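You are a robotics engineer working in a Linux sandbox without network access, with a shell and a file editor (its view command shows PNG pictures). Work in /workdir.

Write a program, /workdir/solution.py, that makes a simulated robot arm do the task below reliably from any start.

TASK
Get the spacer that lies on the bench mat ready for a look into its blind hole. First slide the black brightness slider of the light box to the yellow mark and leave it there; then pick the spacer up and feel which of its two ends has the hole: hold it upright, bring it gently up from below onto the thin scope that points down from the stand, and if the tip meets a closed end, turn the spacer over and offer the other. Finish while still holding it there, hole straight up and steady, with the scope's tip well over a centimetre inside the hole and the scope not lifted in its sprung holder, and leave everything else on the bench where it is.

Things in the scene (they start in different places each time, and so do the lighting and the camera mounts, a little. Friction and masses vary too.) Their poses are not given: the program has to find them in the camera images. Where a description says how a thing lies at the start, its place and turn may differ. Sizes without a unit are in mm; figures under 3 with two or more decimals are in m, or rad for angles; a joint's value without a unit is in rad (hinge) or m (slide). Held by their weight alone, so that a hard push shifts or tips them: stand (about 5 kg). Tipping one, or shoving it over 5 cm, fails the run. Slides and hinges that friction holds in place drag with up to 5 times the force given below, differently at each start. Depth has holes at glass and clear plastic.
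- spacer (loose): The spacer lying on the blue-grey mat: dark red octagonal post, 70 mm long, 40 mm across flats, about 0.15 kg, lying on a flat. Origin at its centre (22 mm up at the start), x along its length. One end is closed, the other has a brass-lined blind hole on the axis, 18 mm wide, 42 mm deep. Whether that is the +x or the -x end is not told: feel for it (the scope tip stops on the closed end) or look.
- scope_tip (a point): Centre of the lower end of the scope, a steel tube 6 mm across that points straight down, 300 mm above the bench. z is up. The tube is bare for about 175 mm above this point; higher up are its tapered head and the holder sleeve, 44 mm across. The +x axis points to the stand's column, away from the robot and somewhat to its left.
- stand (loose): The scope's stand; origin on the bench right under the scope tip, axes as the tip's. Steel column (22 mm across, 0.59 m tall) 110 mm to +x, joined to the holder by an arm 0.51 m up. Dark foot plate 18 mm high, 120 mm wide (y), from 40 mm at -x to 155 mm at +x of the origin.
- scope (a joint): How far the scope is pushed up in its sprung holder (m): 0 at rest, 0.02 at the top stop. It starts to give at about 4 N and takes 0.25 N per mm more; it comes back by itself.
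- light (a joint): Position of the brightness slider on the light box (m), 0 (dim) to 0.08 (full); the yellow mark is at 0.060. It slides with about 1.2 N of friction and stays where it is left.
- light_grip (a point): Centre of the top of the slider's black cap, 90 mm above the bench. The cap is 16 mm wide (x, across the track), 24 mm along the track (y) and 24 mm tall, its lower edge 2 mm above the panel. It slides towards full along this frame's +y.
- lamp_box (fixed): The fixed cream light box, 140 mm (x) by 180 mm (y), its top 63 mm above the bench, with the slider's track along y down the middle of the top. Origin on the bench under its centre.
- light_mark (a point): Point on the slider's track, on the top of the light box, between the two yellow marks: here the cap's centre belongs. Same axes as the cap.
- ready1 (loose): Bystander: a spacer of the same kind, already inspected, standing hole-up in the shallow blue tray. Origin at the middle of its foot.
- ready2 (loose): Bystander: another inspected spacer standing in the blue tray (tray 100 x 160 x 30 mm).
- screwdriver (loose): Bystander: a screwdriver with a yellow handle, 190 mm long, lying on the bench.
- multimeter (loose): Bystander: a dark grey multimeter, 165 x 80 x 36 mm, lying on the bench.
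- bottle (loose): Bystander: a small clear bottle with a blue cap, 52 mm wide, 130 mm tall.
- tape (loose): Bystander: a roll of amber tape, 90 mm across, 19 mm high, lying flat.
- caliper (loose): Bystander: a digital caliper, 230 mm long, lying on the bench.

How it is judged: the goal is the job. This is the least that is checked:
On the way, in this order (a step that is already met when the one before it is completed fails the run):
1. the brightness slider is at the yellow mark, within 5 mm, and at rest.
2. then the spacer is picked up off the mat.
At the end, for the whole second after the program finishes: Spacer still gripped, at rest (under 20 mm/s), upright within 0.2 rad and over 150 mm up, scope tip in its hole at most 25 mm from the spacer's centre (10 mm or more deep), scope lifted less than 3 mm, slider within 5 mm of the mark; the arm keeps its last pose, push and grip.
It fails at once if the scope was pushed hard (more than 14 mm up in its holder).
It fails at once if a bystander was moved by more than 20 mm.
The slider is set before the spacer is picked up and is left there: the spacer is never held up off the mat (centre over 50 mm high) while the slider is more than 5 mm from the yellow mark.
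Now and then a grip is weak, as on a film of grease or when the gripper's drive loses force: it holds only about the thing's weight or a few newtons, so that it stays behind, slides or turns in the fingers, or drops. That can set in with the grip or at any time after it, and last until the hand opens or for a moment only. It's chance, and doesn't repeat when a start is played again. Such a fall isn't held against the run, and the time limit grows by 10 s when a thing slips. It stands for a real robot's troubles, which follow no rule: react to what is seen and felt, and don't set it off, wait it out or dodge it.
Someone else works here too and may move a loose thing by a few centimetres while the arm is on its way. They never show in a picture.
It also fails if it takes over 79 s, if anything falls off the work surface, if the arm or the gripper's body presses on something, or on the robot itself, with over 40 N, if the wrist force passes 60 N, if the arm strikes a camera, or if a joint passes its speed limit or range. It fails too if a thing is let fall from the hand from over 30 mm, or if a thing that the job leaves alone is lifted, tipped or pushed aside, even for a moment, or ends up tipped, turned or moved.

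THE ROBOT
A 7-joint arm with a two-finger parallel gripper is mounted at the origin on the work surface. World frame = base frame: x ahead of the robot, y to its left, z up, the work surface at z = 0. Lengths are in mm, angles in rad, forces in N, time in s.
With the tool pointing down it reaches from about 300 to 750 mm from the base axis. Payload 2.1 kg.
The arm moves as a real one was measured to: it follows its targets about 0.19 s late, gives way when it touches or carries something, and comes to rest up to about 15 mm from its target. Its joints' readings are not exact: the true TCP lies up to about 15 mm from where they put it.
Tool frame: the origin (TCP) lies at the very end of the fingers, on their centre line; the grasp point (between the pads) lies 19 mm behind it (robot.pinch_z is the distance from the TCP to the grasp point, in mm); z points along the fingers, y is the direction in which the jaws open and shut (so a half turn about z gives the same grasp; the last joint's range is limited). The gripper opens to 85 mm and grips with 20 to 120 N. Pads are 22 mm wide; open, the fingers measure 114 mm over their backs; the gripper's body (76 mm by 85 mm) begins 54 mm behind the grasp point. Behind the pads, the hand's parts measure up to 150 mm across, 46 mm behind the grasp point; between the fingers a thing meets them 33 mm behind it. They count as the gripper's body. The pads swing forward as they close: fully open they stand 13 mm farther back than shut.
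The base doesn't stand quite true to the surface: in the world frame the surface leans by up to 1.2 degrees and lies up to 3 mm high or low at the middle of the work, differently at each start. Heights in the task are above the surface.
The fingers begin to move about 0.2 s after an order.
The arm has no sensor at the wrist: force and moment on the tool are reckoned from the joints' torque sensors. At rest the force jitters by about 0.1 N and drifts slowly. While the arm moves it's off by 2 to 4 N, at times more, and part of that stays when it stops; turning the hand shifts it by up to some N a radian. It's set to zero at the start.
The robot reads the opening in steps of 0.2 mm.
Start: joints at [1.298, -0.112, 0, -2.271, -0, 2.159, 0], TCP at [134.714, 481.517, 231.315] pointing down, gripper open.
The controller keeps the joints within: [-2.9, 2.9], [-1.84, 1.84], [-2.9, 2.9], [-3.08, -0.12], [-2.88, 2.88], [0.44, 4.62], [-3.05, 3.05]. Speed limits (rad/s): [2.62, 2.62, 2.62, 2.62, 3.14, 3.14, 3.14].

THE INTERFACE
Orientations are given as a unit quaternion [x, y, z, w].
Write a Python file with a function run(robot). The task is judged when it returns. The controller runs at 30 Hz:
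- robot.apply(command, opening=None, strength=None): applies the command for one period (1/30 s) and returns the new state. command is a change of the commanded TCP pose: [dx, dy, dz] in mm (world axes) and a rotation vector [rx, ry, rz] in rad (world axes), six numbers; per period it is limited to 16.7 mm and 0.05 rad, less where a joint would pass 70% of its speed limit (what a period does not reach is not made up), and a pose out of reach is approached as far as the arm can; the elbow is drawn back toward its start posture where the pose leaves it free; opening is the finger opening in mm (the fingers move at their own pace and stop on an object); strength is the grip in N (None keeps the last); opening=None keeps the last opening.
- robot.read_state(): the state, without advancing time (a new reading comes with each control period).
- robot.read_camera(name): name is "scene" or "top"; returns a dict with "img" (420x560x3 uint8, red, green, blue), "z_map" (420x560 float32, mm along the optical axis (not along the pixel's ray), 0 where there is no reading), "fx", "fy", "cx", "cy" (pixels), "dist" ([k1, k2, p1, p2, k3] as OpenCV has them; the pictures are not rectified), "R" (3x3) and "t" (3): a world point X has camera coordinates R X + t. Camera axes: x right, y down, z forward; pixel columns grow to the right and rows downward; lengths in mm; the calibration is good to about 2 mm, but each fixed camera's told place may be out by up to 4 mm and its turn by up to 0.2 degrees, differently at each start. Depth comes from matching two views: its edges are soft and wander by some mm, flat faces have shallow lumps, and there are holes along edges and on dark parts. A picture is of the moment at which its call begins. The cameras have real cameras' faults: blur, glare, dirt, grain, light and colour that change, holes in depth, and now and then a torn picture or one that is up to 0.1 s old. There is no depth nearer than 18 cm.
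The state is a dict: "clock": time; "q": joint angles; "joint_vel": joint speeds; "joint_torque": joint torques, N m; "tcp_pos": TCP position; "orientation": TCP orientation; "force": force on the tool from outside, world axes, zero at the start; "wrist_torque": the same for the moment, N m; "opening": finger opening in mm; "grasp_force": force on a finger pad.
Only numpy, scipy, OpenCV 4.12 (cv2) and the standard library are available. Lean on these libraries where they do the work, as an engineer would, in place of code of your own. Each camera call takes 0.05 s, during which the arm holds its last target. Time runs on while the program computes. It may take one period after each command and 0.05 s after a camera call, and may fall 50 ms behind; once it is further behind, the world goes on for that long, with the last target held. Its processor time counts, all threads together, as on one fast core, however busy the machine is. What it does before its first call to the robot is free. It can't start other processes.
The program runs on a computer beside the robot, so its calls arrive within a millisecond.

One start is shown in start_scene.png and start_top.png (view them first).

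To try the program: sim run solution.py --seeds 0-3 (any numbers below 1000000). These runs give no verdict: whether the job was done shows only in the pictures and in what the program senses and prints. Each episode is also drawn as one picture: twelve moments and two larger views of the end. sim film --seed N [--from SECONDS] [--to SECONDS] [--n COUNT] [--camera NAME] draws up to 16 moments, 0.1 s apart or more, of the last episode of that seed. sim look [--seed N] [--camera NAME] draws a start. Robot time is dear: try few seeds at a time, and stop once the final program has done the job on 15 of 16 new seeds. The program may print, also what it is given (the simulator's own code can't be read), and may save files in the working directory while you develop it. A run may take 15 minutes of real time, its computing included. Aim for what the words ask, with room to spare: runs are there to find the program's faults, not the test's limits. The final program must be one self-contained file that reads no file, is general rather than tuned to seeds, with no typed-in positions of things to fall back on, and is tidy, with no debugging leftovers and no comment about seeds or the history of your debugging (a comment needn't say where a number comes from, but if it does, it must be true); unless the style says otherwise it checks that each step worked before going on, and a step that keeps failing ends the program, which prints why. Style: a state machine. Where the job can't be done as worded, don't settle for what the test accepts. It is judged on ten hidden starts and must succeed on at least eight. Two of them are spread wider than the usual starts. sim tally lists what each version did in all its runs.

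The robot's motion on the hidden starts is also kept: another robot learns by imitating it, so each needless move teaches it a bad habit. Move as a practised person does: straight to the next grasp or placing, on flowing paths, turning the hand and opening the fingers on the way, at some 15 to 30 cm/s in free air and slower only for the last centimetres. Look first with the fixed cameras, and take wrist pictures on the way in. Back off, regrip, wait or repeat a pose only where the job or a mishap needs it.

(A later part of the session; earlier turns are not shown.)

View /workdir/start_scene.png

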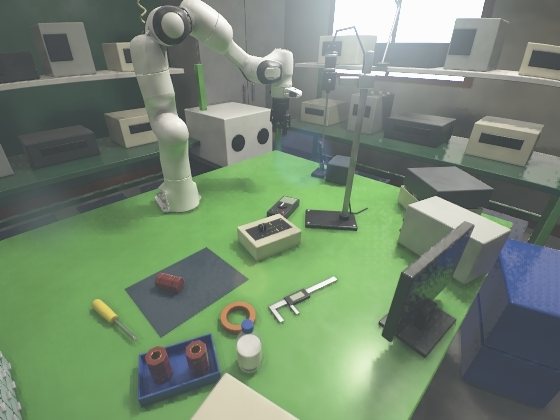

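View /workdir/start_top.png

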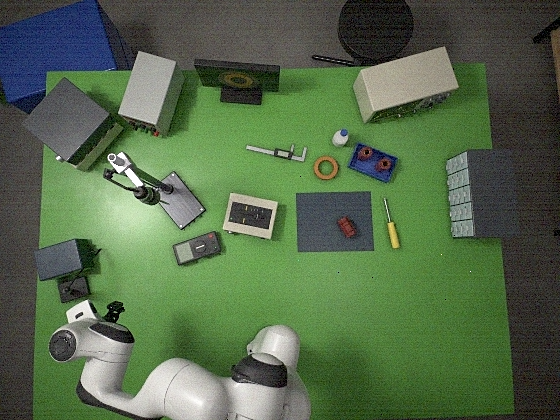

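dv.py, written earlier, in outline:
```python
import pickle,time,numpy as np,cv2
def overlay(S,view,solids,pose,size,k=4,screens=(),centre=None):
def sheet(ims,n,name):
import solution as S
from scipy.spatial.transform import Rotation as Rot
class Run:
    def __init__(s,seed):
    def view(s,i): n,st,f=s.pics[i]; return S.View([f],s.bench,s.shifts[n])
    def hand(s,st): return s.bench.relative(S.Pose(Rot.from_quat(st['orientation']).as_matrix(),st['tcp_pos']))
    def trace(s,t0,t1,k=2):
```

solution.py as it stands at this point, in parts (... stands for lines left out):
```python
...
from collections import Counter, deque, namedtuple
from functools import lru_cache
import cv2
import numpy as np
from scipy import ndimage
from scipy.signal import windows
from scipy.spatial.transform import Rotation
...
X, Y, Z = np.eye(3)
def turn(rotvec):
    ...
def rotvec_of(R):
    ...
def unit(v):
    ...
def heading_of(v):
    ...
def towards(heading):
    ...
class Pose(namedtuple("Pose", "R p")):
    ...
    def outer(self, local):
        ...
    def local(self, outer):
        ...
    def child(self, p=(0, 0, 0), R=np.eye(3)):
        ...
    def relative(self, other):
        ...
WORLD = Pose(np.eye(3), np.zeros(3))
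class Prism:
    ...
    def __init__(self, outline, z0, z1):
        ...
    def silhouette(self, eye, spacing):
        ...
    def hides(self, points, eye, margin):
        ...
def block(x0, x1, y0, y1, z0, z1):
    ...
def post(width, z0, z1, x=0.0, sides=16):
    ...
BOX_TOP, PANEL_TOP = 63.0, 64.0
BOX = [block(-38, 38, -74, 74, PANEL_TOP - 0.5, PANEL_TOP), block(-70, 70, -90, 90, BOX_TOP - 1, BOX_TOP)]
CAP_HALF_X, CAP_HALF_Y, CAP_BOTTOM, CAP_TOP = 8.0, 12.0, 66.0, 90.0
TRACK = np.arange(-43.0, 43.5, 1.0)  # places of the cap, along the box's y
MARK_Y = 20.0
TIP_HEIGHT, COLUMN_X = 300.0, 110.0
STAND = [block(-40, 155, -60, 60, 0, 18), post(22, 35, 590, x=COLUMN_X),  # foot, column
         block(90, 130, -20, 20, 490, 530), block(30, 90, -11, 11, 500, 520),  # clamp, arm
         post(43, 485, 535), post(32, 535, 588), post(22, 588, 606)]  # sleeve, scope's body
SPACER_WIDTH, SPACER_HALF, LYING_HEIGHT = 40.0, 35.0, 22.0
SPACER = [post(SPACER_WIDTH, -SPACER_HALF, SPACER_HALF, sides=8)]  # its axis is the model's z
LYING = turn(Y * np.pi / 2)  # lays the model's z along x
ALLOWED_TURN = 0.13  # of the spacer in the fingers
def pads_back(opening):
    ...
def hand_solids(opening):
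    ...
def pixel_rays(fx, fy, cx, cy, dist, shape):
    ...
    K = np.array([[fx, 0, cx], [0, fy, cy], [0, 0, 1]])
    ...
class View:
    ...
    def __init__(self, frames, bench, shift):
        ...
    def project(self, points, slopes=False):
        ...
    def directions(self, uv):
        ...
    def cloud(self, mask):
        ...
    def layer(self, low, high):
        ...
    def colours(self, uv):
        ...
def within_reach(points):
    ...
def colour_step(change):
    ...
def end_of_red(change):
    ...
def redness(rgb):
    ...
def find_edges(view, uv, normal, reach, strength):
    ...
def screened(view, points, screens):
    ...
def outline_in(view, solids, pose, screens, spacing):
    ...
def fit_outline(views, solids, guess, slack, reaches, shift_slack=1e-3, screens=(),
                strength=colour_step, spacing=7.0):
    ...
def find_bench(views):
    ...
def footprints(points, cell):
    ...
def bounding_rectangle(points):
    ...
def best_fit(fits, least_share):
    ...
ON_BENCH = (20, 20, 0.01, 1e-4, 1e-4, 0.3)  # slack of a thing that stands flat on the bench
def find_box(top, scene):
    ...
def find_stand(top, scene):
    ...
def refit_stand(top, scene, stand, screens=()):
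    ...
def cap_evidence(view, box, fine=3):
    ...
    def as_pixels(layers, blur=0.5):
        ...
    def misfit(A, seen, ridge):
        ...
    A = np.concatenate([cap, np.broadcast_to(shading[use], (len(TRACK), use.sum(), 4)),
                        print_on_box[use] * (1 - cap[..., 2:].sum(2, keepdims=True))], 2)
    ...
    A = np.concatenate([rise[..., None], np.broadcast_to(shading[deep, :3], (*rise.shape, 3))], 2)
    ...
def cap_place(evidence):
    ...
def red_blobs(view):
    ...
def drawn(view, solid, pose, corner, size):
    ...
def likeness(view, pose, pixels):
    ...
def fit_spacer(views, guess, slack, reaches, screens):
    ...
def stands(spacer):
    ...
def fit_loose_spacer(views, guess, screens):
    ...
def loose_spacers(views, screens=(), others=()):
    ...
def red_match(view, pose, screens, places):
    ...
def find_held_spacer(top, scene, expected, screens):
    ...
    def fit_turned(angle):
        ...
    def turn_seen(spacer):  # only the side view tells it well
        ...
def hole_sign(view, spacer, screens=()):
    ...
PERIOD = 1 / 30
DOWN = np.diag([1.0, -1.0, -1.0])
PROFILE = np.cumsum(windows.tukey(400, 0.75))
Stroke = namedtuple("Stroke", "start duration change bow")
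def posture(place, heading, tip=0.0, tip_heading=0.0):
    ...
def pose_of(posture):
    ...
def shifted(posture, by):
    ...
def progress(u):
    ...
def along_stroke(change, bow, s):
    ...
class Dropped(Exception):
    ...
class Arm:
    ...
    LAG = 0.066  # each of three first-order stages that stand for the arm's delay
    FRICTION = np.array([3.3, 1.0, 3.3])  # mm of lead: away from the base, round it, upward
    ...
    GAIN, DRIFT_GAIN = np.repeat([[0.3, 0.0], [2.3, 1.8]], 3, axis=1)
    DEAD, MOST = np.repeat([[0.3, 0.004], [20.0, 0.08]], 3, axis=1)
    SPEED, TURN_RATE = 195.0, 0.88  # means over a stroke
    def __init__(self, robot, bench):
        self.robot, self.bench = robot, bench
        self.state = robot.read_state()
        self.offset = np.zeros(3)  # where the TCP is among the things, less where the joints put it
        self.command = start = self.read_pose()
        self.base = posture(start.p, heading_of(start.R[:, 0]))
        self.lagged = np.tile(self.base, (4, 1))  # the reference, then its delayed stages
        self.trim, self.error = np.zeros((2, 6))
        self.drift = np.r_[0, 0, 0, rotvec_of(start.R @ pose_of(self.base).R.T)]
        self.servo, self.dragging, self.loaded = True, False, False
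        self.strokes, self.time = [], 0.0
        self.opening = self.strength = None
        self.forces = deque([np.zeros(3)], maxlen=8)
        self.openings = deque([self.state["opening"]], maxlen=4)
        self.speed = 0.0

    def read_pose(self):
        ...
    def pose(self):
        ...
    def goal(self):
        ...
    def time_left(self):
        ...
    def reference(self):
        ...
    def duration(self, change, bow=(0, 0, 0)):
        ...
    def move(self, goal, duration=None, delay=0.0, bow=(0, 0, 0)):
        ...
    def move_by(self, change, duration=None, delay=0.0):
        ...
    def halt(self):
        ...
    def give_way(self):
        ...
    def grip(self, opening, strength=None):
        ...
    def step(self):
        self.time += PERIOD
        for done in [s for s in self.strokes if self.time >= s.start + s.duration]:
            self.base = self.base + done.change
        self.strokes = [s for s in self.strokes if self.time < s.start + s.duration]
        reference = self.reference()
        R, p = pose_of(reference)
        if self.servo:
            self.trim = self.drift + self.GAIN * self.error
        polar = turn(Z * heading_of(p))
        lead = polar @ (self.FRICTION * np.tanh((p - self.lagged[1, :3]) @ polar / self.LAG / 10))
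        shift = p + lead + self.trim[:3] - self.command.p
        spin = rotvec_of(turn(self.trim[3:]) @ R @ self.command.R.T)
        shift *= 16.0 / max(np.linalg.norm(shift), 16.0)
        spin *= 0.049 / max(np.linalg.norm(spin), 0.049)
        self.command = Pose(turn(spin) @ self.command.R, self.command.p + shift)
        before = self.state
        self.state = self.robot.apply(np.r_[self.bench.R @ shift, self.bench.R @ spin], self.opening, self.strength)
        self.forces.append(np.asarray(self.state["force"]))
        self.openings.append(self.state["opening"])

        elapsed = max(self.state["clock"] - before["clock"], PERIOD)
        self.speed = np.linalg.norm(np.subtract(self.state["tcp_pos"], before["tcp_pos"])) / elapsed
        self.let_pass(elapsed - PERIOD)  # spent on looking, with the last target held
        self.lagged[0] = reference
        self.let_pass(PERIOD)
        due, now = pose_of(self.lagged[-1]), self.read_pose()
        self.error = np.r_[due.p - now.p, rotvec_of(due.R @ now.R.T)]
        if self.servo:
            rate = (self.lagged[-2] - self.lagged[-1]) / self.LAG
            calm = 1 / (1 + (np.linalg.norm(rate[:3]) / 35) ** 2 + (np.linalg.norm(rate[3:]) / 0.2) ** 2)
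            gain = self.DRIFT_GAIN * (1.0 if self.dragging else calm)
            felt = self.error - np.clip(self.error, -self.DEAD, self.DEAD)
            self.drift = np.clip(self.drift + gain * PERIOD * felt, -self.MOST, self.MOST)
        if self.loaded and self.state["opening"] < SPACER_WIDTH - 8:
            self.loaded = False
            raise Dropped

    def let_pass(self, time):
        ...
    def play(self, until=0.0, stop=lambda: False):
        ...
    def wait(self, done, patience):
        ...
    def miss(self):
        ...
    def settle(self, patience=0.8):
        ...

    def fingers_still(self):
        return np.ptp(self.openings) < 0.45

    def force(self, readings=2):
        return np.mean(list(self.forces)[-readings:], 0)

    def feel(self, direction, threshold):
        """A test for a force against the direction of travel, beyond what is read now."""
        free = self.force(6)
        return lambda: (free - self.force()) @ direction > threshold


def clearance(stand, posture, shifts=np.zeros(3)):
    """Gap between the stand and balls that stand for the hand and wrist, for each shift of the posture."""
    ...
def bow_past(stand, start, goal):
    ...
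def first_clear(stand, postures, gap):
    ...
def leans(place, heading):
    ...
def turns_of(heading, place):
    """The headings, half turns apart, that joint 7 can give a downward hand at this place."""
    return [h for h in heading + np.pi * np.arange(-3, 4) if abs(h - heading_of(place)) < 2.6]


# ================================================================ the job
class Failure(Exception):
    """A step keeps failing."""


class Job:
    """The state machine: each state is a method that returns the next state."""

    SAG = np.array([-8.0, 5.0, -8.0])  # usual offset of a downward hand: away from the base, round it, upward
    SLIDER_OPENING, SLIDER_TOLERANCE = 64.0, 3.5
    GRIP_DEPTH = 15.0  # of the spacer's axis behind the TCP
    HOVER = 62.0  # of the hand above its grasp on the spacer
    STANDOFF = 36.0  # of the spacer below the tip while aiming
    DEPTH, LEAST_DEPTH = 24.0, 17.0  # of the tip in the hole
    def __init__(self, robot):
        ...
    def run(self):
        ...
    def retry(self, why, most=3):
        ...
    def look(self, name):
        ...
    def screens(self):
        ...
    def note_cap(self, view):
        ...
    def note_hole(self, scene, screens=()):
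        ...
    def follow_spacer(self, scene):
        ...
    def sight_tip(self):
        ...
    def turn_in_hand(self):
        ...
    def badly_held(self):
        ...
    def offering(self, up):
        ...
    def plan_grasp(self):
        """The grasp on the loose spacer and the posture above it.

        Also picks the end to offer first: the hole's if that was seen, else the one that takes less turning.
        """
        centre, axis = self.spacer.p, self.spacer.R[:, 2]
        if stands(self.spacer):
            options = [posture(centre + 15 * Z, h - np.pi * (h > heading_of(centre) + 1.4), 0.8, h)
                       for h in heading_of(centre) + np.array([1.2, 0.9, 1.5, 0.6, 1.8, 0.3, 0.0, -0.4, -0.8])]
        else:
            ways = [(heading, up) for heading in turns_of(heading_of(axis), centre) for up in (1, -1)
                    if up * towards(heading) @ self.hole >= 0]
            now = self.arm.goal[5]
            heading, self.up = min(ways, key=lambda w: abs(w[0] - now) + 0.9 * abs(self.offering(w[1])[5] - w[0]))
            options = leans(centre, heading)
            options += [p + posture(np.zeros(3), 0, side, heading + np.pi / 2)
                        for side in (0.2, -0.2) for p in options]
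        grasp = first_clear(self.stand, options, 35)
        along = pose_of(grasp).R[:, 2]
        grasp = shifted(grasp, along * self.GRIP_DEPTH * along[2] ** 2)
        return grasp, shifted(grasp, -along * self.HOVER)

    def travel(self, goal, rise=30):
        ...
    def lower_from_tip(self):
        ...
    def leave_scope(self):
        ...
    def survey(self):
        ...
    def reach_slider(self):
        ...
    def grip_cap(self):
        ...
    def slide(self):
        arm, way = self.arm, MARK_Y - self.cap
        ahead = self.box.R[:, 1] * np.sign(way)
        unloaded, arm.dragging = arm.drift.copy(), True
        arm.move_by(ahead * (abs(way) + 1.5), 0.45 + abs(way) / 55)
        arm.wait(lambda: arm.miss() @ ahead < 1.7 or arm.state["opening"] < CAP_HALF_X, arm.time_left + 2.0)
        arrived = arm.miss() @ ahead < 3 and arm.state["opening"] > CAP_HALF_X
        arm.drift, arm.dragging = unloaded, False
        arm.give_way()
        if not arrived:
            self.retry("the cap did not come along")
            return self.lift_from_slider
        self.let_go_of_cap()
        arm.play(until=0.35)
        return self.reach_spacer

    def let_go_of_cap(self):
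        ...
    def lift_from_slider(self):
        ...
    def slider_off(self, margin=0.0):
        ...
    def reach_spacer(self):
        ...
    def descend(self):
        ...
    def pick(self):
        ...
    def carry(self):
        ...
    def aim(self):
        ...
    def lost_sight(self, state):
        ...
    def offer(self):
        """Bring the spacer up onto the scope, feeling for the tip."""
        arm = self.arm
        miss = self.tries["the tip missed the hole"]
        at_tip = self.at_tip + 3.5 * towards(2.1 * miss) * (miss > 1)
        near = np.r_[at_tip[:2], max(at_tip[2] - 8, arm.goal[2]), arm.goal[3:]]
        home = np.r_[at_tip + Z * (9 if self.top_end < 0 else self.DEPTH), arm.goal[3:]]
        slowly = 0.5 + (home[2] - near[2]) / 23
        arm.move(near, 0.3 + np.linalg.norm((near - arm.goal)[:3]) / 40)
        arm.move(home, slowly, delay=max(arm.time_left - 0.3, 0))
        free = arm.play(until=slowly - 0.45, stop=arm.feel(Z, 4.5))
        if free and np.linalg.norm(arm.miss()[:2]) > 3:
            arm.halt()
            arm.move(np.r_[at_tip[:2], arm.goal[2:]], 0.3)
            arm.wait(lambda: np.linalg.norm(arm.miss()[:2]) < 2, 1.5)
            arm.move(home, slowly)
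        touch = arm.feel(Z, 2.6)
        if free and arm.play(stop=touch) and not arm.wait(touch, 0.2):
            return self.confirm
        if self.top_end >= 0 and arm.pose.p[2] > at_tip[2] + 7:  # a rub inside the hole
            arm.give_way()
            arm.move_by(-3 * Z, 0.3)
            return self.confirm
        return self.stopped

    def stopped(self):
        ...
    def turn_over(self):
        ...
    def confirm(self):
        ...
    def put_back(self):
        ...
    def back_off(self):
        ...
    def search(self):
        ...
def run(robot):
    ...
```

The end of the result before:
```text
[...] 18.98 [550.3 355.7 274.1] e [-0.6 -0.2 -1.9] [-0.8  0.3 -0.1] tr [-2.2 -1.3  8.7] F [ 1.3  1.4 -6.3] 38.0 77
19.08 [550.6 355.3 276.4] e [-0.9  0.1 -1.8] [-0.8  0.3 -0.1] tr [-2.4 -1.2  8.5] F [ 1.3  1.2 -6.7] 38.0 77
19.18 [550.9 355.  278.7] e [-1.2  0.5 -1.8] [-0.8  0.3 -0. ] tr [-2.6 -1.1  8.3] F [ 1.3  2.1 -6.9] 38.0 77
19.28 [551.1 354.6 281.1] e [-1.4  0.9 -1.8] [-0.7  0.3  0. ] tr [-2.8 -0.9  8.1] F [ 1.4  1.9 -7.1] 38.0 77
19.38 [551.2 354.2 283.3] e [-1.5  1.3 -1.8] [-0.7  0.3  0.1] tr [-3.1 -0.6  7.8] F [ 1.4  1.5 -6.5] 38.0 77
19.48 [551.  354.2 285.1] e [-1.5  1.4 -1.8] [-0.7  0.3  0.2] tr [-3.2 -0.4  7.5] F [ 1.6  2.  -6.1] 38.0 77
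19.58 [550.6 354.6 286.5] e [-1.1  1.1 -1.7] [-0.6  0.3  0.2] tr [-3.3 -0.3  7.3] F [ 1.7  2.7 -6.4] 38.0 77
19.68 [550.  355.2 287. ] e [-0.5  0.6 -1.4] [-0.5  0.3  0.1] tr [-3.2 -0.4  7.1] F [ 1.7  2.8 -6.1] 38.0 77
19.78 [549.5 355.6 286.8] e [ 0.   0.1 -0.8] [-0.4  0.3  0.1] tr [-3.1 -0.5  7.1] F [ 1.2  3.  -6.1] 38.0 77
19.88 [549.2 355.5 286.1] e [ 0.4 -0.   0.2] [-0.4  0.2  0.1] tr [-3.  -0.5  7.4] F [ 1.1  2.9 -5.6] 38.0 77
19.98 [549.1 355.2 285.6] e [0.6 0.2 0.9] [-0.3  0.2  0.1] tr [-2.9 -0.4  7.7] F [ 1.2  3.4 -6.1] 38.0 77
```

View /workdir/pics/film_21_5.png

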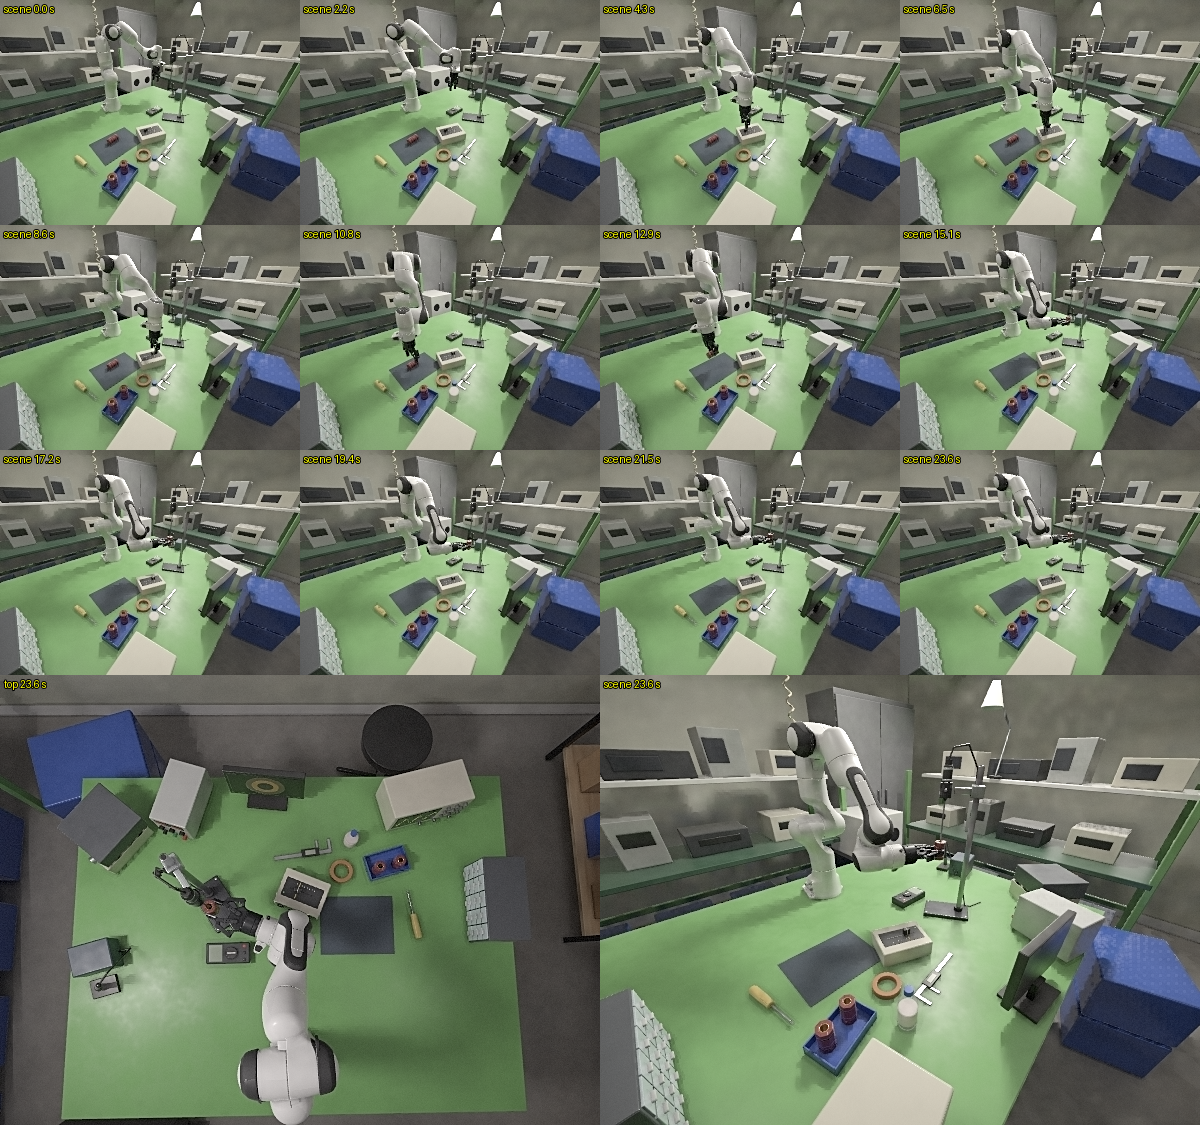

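```bash
cd /workdir && python3 - <<'P'
s=open('solution.py').read()
old=s[s.index("        near = np.r_[at_tip[:2], max(at_tip[2] - 8"):s.index("        if self.top_end >= 0 and arm.pose.p[2] > at_tip[2] + 7:")]
new='''        under = np.r_[at_tip[:2], arm.goal[2:]]
        home = np.r_[at_tip + Z * (9 if self.top_end < 0 else self.DEPTH), arm.goal[3:]]
        aside = np.linalg.norm(under - arm.goal)
        arm.eager = True
        arm.move(under, 0.5 + aside / 60)
        arm.move(home, 0.7 + abs(home[2] - under[2]) / 32, delay=max(aside - 8, 0) / 60)
        touch = arm.feel(Z, 4.5)
        arm.play(stop=lambda: touch() or arm.pose.p[2] > at_tip[2] - 8)
        if not touch():
            touch = arm.feel(Z, 3.2, readings=24)
            if np.linalg.norm(arm.miss()[:2]) > 4:
                arm.halt()
                arm.wait(lambda: np.linalg.norm(arm.miss()[:2]) < 2, 1.5)
                arm.move(home, 1.6)
        free = not touch() and arm.play(stop=touch) and not arm.wait(touch, 0.2)
        arm.eager = False
        if free:
            return self.confirm
'''
s=s.replace(old,new)
s=s.replace("arm.dragging","arm.eager").replace("self.dragging","self.eager")
s=s.replace("""        self.servo, self.eager, self.loaded = True, False, False
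""","""        self.servo = True  # the position loop is on
        self.eager = False  # it keeps its full gain while the hand moves
        self.loaded = False  # the fingers should hold the spacer
""")
s=s.replace("deque([np.zeros(3)], maxlen=8)","deque([np.zeros(3)], maxlen=24)")
s=s.replace('''    def feel(self, direction, threshold):
        """A test for a force against the direction of travel, beyond what is read now."""
        free = self.force(6)''','''    def feel(self, direction, threshold, readings=6):
        """A test for a force against the direction of travel, beyond that of the last readings."""
        free = self.force(readings)''')
s=s.replace("STANDOFF = 36.0","STANDOFF = 30.0")
s=s.replace("grasp = shifted(grasp, along * self.GRIP_DEPTH * along[2] ** 2)","grasp = shifted(grasp, along * (self.GRIP_DEPTH + 3) * along[2] ** 2)  # the arm stops a little short")
s=s.replace("GRIP_DEPTH = 15.0","GRIP_DEPTH = 14.0")
s=s.replace("            self.loaded = False\n            raise Dropped","            self.loaded = self.eager = False\n            raise Dropped")
open('solution.py','w').write(s)
P
python3 -c "
from dv import *
for s,a,b in ((5,10.7,13.2),(4,11.5,12.9)):
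    print(s); Run(s).trace(a,b,2)
Run(4).trace(6.2,8.4,3)
"
```

```text
5
10.74 [ 419.8 -255.    64.9] e [ 1.3 -1.8 -3.2] [ 0.2 -0.6  0.9] tr [ 3.2 -0.1  1.5] F [ 4.3 -5.7  1.1] 85.0 0
10.81 [ 420.3 -254.7   60.5] e [ 0.5 -2.3 -3.9] [ 0.2 -0.5  0.8] tr [ 3.  -0.3  1.2] F [ 3.9 -5.   1.6] 85.0 0
10.88 [ 420.4 -254.8   55.3] e [ 0.2 -2.4 -4.2] [ 0.2 -0.5  0.8] tr [ 2.9 -0.4  1. ] F [ 3.9 -5.6  1.7] 85.0 0
10.94 [ 420.1 -255.1   49.6] e [ 0.3 -2.2 -4.1] [ 0.2 -0.4  0.8] tr [ 2.9 -0.4  0.9] F [ 4.1 -5.8  1.3] 85.0 0
11.01 [ 419.7 -255.5   43.6] e [ 0.7 -1.8 -3.6] [ 0.2 -0.5  0.7] tr [ 3.  -0.3  1. ] F [ 4.  -5.8  0.3] 85.0 0
11.07 [ 419.2 -255.6   37.5] e [ 1.1 -1.6 -3. ] [ 0.1 -0.5  0.7] tr [ 3.2 -0.3  1.1] F [ 4.7 -5.7  0.4] 85.0 0
11.14 [ 418.7 -255.6   31.7] e [ 1.6 -1.5 -2.2] [ 0.1 -0.5  0.7] tr [ 3.4 -0.3  1.3] F [ 4.1 -5.5 -0.2] 85.0 0
11.21 [ 418.3 -255.4   26.5] e [ 2.1 -1.6 -1.3] [ 0.1 -0.5  0.7] tr [ 3.6 -0.4  1.5] F [ 4.8 -6.3 -0.2] 85.0 0
11.28 [ 417.9 -255.1   22.1] e [ 2.5 -1.9 -0.3] [ 0.1 -0.6  0.7] tr [ 3.8 -0.5  1.8] F [ 4.8 -5.9 -0.2] 85.0 0
11.34 [ 417.6 -254.8   18.9] e [ 2.8 -2.2  0.6] [ 0.1 -0.6  0.7] tr [ 4.1 -0.8  2.1] F [ 5.  -5.6 -1. ] 85.0 0
11.41 [ 417.5 -254.5   17. ] e [ 3.1 -2.5  1.4] [ 0.1 -0.6  0.7] tr [ 4.4 -1.1  2.4] F [ 4.9 -5.  -1.2] 85.0 0
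11.47 [ 417.4 -254.4   16.5] e [ 3.2 -2.7  1.5] [ 0.1 -0.6  0.7] tr [ 4.9 -1.5  2.6] F [ 4.5 -4.9 -0.7] 85.0 0
11.54 [ 417.9 -254.6   16.7] e [ 3.  -2.7  1. ] [ 0.  -0.6  0.7] tr [ 5.2 -1.8  2.6] F [ 4.6 -5.  -0.5] 85.0 0
11.61 [ 418.6 -255.1   17.2] e [ 2.4 -2.3  0.4] [ 0.  -0.5  0.7] tr [ 5.4 -2.   2.4] F [ 4.9 -4.6 -0.5] 77.3 0
11.68 [ 419.3 -255.6   17.6] e [ 1.6 -1.8 -0.2] [ 0.  -0.4  0.7] tr [ 5.4 -2.1  2.3] F [ 4.4 -4.9 -0.2] 68.2 0
11.74 [ 419.7 -255.9   17.9] e [ 1.1 -1.4 -0.6] [ 0.  -0.4  0.6] tr [ 5.3 -2.2  2.1] F [ 4.  -4.9 -0.3] 58.6 0
11.81 [ 419.9 -256.1   18. ] e [ 0.8 -1.1 -0.8] [ 0.  -0.3  0.6] tr [ 5.3 -2.2  2.1] F [ 3.5 -5.1 -0.6] 48.5 0
11.88 [ 420.2 -256.3   18.3] e [ 0.7 -1.  -0.9] [-0.  -0.3  0.6] tr [ 5.3 -2.2  2.1] F [-5.8 -0.3 36.1] 38.6 68
11.94 [ 421.2 -256.9   19.5] e [-0.3 -0.4 -2.1] [ 0.  -0.1  0.6] tr [ 5.3 -2.2  2.1] F [ 4.3 -5.1 -2.4] 38.6 72
12.01 [ 421.  -256.7   19.2] e [-0.5 -0.3 -2.2] [ 0.  -0.1  0.6] tr [ 4.9 -1.9  1.6] F [ 3.6 -4.3 -2.4] 38.6 72
12.07 [ 420.9 -256.4   18.7] e [-0.3 -0.6 -1.8] [-0.  -0.1  0.6] tr [ 5.  -2.1  1.5] F [ 4.  -4.9 -2.5] 38.6 72
12.14 [ 420.8 -256.3   18.6] e [-0.2 -0.8 -1.4] [-0.1 -0.1  0.6] tr [ 5.  -2.2  1.4] F [ 3.8 -4.9  0.8] 38.6 72
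12.21 [ 420.9 -256.3   18.6] e [-0.2 -0.8 -0.9] [-0.1 -0.1  0.6] tr [ 5.  -2.3  1.5] F [ 3.8 -4.8 -0.9] 38.6 72
12.28 [ 421.  -256.4   18.7] e [-0.3 -0.8  0.4] [-0.1 -0.1  0.6] tr [ 5.  -2.3  1.9] F [ 3.9 -5.2 -2.8] 38.6 72
12.34 [ 421.5 -256.7   19.5] e [-0.6 -0.6  3.1] [-0.1 -0.   0.6] tr [ 4.9 -2.3  2.8] F [ 3.1 -5.  -3.4] 38.6 72
12.41 [ 422.6 -257.2   22.1] e [-1.4 -0.2  6.7] [-0.1  0.1  0.6] tr [ 4.6 -2.1  3.9] F [ 3.9 -5.1 -3.9] 38.6 72
12.47 [ 423.6 -257.4   27.4] e [-2.5  0.2 10.4] [-0.   0.3  0.7] tr [ 4.3 -2.   5.1] F [ 4.3 -4.6 -4.3] 38.6 72
12.54 [ 424.8 -257.3   35.9] e [-3.6  0.3 13. ] [-0.1  0.4  0.7] tr [ 3.9 -2.   6. ] F [ 2.7 -5.9 -3.6] 38.6 72
12.61 [ 426.2 -257.    47.5] e [-4.8  0.4 13.9] [-0.2  0.4  0.6] tr [ 3.5 -1.9  6.4] F [ 3.  -6.3 -1.7] 38.6 72
12.68 [ 427.4 -256.2   61.2] e [-5.9  0.7 13. ] [-0.3  0.5  0.5] tr [ 3.2 -1.9  6.2] F [ 4.  -7.  -2.4] 38.6 72
12.74 [ 428.  -254.8   76.1] e [-6.5  1.1 11. ] [-0.3  0.6  0.4] tr [ 3.  -1.8  5.6] F [ 3.1 -4.8 -2.1] 38.6 72
12.81 [ 428.  -252.7   91.1] e [-6.2  1.7  8.7] [-0.2  0.6  0.2] tr [ 3.  -1.6  5. ] F [ 2.7 -5.7 -0.7] 38.6 72
12.88 [ 427.5 -249.8  105.7] e [-5.   2.8  6.7] [ 0.1  0.5 -0.1] tr [ 3.4 -1.2  4.4] F [ 4.  -5.  -1.7] 38.6 72
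12.94 [ 427.4 -245.2  119.6] e [-3.3  4.1  5.5] [ 0.5  0.3 -0.4] tr [ 3.9 -0.8  4.1] F [ 4.3 -6.5 -1.6] 38.6 72
13.01 [ 428.1 -238.5  132.6] e [-1.9  4.8  4.6] [ 0.7  0.2 -0.4] tr [ 4.3 -0.6  3.8] F [ 3.  -6.8 -1.4] 38.6 72
13.07 [ 429.6 -229.9  144.5] e [-1.   5.2  3.8] [ 0.9  0.1 -0.3] tr [ 4.5 -0.5  3.6] F [ 3.8 -6.4 -1.8] 38.6 72
13.14 [ 431.7 -219.5  154.8] e [-0.5  5.4  2.8] [ 1.   0.1 -0.1] tr [ 4.7 -0.4  3.3] F [ 3.1 -7.9 -2.2] 38.6 72
4
11.55 [ 410.3 -226.7   32.5] e [ 1.2 -1.1 -2.6] [ 0.2 -0.3  0.6] tr [ 3.1 -1.   1.8] F [ 4.   6.6 -0.3] 85.0 0
11.62 [ 409.9 -226.7   27.4] e [ 1.6 -1.1 -1.8] [ 0.2 -0.4  0.6] tr [ 3.2 -1.   2. ] F [ 4.4  6.9 -0.4] 85.0 0
11.68 [ 409.6 -226.5   23.1] e [ 1.9 -1.2 -0.9] [ 0.2 -0.4  0.5] tr [ 3.4 -1.1  2.2] F [ 4.8  6.8 -0.7] 85.0 0
11.75 [ 409.3 -226.3   20. ] e [ 2.2 -1.5 -0.1] [ 0.2 -0.5  0.5] tr [ 3.7 -1.2  2.5] F [ 5.4  6.6 -0.4] 85.0 0
11.82 [ 409.2 -226.1   18. ] e [ 2.5 -1.7  0.7] [ 0.2 -0.5  0.5] tr [ 3.9 -1.4  2.7] F [ 5.5  6.7 -0.5] 85.0 0
11.88 [ 409.1 -225.9   17.5] e [ 2.6 -1.9  0.8] [ 0.2 -0.5  0.5] tr [ 4.3 -1.7  2.9] F [ 5.3  6.8 -0.3] 85.0 0
11.95 [ 409.4 -226.    17.6] e [ 2.5 -1.9  0.4] [ 0.2 -0.5  0.5] tr [ 4.6 -1.9  2.7] F [5.3 6.9 0.1] 85.0 0
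12.02 [ 409.9 -226.3   17.9] e [ 2.1 -1.7 -0.1] [ 0.2 -0.5  0.5] tr [ 4.8 -2.1  2.6] F [ 5.6  6.8 -0.1] 77.3 0
12.08 [ 410.3 -226.6   18.2] e [ 1.6 -1.4 -0.5] [ 0.2 -0.4  0.5] tr [ 4.8 -2.2  2.5] F [ 5.8  6.7 -0.4] 68.2 0
12.15 [ 410.6 -226.8   18.4] e [ 1.3 -1.2 -0.8] [ 0.2 -0.4  0.4] tr [ 4.9 -2.3  2.3] F [ 5.6  6.9 -0.3] 58.6 0
12.22 [ 410.7 -226.9   18.5] e [ 1.  -1.  -0.9] [ 0.1 -0.3  0.4] tr [ 4.9 -2.3  2.3] F [ 5.7  7.3 -0.4] 48.5 0
12.28 [ 410.9 -227.1   18.7] e [ 1.  -0.9 -1. ] [ 0.1 -0.3  0.4] tr [ 4.9 -2.3  2.3] F [-7.  13.7 47.3] 38.6 65
12.35 [ 412.2 -227.7   20.4] e [-0.1 -0.4 -2.5] [ 0.2 -0.1  0.4] tr [ 4.9 -2.3  2.3] F [ 5.8  7.2 -0.1] 38.2 73
12.42 [ 412.1 -227.6   20.1] e [-0.5 -0.2 -2.8] [ 0.2 -0.1  0.4] tr [ 4.4 -2.   1.7] F [ 5.5  7.5 -1.1] 38.2 73
12.48 [ 411.9 -227.4   19.7] e [-0.3 -0.4 -2.4] [ 0.2 -0.1  0.4] tr [ 4.5 -2.1  1.5] F [ 5.4  7.5 -1.6] 38.2 73
12.55 [ 411.7 -227.3   19.4] e [-0.1 -0.5 -1.9] [ 0.1 -0.1  0.4] tr [ 4.6 -2.2  1.3] F [ 5.6  7.5 -1.7] 38.2 73
12.62 [ 411.7 -227.2   19.3] e [ 0.  -0.6 -1.3] [ 0.1 -0.2  0.4] tr [ 4.6 -2.2  1.3] F [ 5.6  7.5 -1.3] 38.2 73
12.68 [ 411.8 -227.2   19.4] e [-0.  -0.7  0.1] [ 0.1 -0.1  0.4] tr [ 4.6 -2.3  1.7] F [ 5.5  7.4 -1.6] 38.2 73
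12.75 [ 412.3 -227.4   20.2] e [-0.3 -0.6  2.8] [ 0.1 -0.1  0.4] tr [ 4.5 -2.3  2.6] F [ 5.   7.3 -2.1] 39.5 24
12.82 [ 413.5 -227.9   22.9] e [-1.2 -0.2  6.4] [0.2 0.1 0.4] tr [ 4.2 -2.2  3.8] F [ 5.1  6.9 -2.1] 39.7 11
12.88 [ 414.5 -228.2   28.2] e [-2.3  0.2  9.9] [0.2 0.2 0.4] tr [ 3.9 -2.   4.9] F [ 4.4  7.3 -4. ] 38.0 77
6.28 [646.4 -19.7  81.3] e [-11.2   0.7  -0.4] [-0.1  1.7 -0.2] tr [ 2.3 -0.5  3. ] F [12.8  4.2  1.3] 14.9 42
6.38 [646.5 -19.7  81.3] e [-0.  0. -0.] [-0.   1.7 -0.3] tr [ 3.7 -0.3  2.8] F [12.1  3.6  0.6] 14.9 42
6.48 [646.7 -19.8  81.5] e [-0.2  0.1 -0.2] [-0.1  1.6 -0.4] tr [ 3.6 -0.3  2.8] F [ 9.2  3.5 -2.1] 14.9 41
6.58 [646.8 -19.8  81.5] e [-0.2  0.5 -0.2] [-0.1  1.2 -0.4] tr [ 3.6 -0.1  2.8] F [ 7.6  2.9 -0.9] 14.9 41
6.68 [646.8 -19.8  81.5] e [ 0.1  2.  -0.2] [-0.1  0.8 -0.4] tr [3.7 0.5 2.8] F [ 6.8  1.1 -0.6] 14.9 42
6.78 [646.9 -19.7  81.5] e [ 0.7  4.9 -0.2] [ 0.1  0.4 -0.4] tr [4.  2.2 2.8] F [ 6.1 -0.9 -0. ] 14.9 42
6.88 [647.1 -18.7  81.5] e [ 1.5  8.6 -0.2] [ 0.4  0.1 -0.3] tr [4.4 5.  2.8] F [ 6.1 -2.  -0.5] 14.9 42
6.98 [648.1 -14.5  81.5] e [ 1.9 10.2 -0.2] [ 0.4 -0.  -0.3] tr [4.9 7.7 2.8] F [ 6.2 -2.6 -1. ] 14.9 42
7.08 [649.7  -7.9  81.5] e [ 1.6  9.  -0.2] [ 0.4 -0.1 -0.3] tr [5.1 9.4 2.8] F [ 5.6 -1.8 -0.2] 14.9 42
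7.18 [651.3  -1.   81.6] e [ 1.   6.4 -0.2] [ 0.3 -0.1 -0.3] tr [ 5.2 10.3  2.8] F [ 6.9 -1.  -0.5] 14.9 43
7.28 [652.5   4.4  81.6] e [ 0.4  3.9 -0.2] [ 0.2 -0.1 -0.3] tr [ 5.  10.5  2.8] F [ 7.3 -0.4 -0.4] 14.9 43
7.38 [653.1   7.2  81.6] e [ 0.   2.2 -0.2] [ 0.2 -0.  -0.3] tr [ 4.9 10.5  2.8] F [ 8.1  0.2 -0.9] 14.9 43
7.48 [653.2   7.5  81.6] e [ 0.   2.2 -0.2] [ 0.3  0.  -0.2] tr [ 4.9 11.   2.8] F [ 8.  -0.  -1.1] 14.9 43
7.58 [653.2   7.5  81.6] e [ 0.1  2.4 -0.2] [ 0.3  0.  -0.2] tr [ 5.  11.5  2.8] F [ 8.  -0.  -1.3] 14.9 43
7.68 [653.2   7.5  81.6] e [ 0.1  2.5 -0.2] [ 0.3  0.  -0.2] tr [ 5.  12.   2.8] F [ 8.1 -0.5 -1.5] 14.9 42
7.78 [653.2   7.6  81.6] e [ 0.1  2.5 -0.2] [ 0.4  0.  -0.2] tr [ 5.  12.5  2.8] F [ 8.5 -0.5 -1.8] 14.9 42
7.88 [653.2   7.9  81.6] e [ 0.1  2.3 -0.2] [ 0.4  0.  -0.2] tr [ 4.9 12.9  2.8] F [ 9.2 -0.5 -1.9] 14.9 42
7.98 [653.4   8.4  81.6] e [-0.   1.8 -0.2] [ 0.5  0.  -0.2] tr [ 4.9 13.2  2.8] F [ 9.   0.  -1.9] 14.9 42
8.08 [653.4   8.5  81.6] e [-0.1 -0.4  0. ] [ 0.5  0.  -0.2] tr [ 3.7 -0.4  2.8] F [ 9.2  3.5 -2.1] 14.9 42
8.18 [653.4   8.4  81.5] e [-0.1  0.   0.1] [ 0.4  0.  -0.2] tr [ 3.7 -0.3  2.9] F [8.3 6.1 0.4] 14.9 43
8.28 [653.4   8.1  81.2] e [-0.   0.2  0.3] [ 0.2 -0.  -0.1] tr [ 3.7 -0.3  2.9] F [ 9.   6.3 -0.1] 28.4 0
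8.38 [653.4   7.7  81.2] e [0.  0.6 0.4] [ 0.1 -0.  -0.1] tr [ 3.7 -0.1  3. ] F [ 9.4  6.3 -0.6] 43.3 0
```

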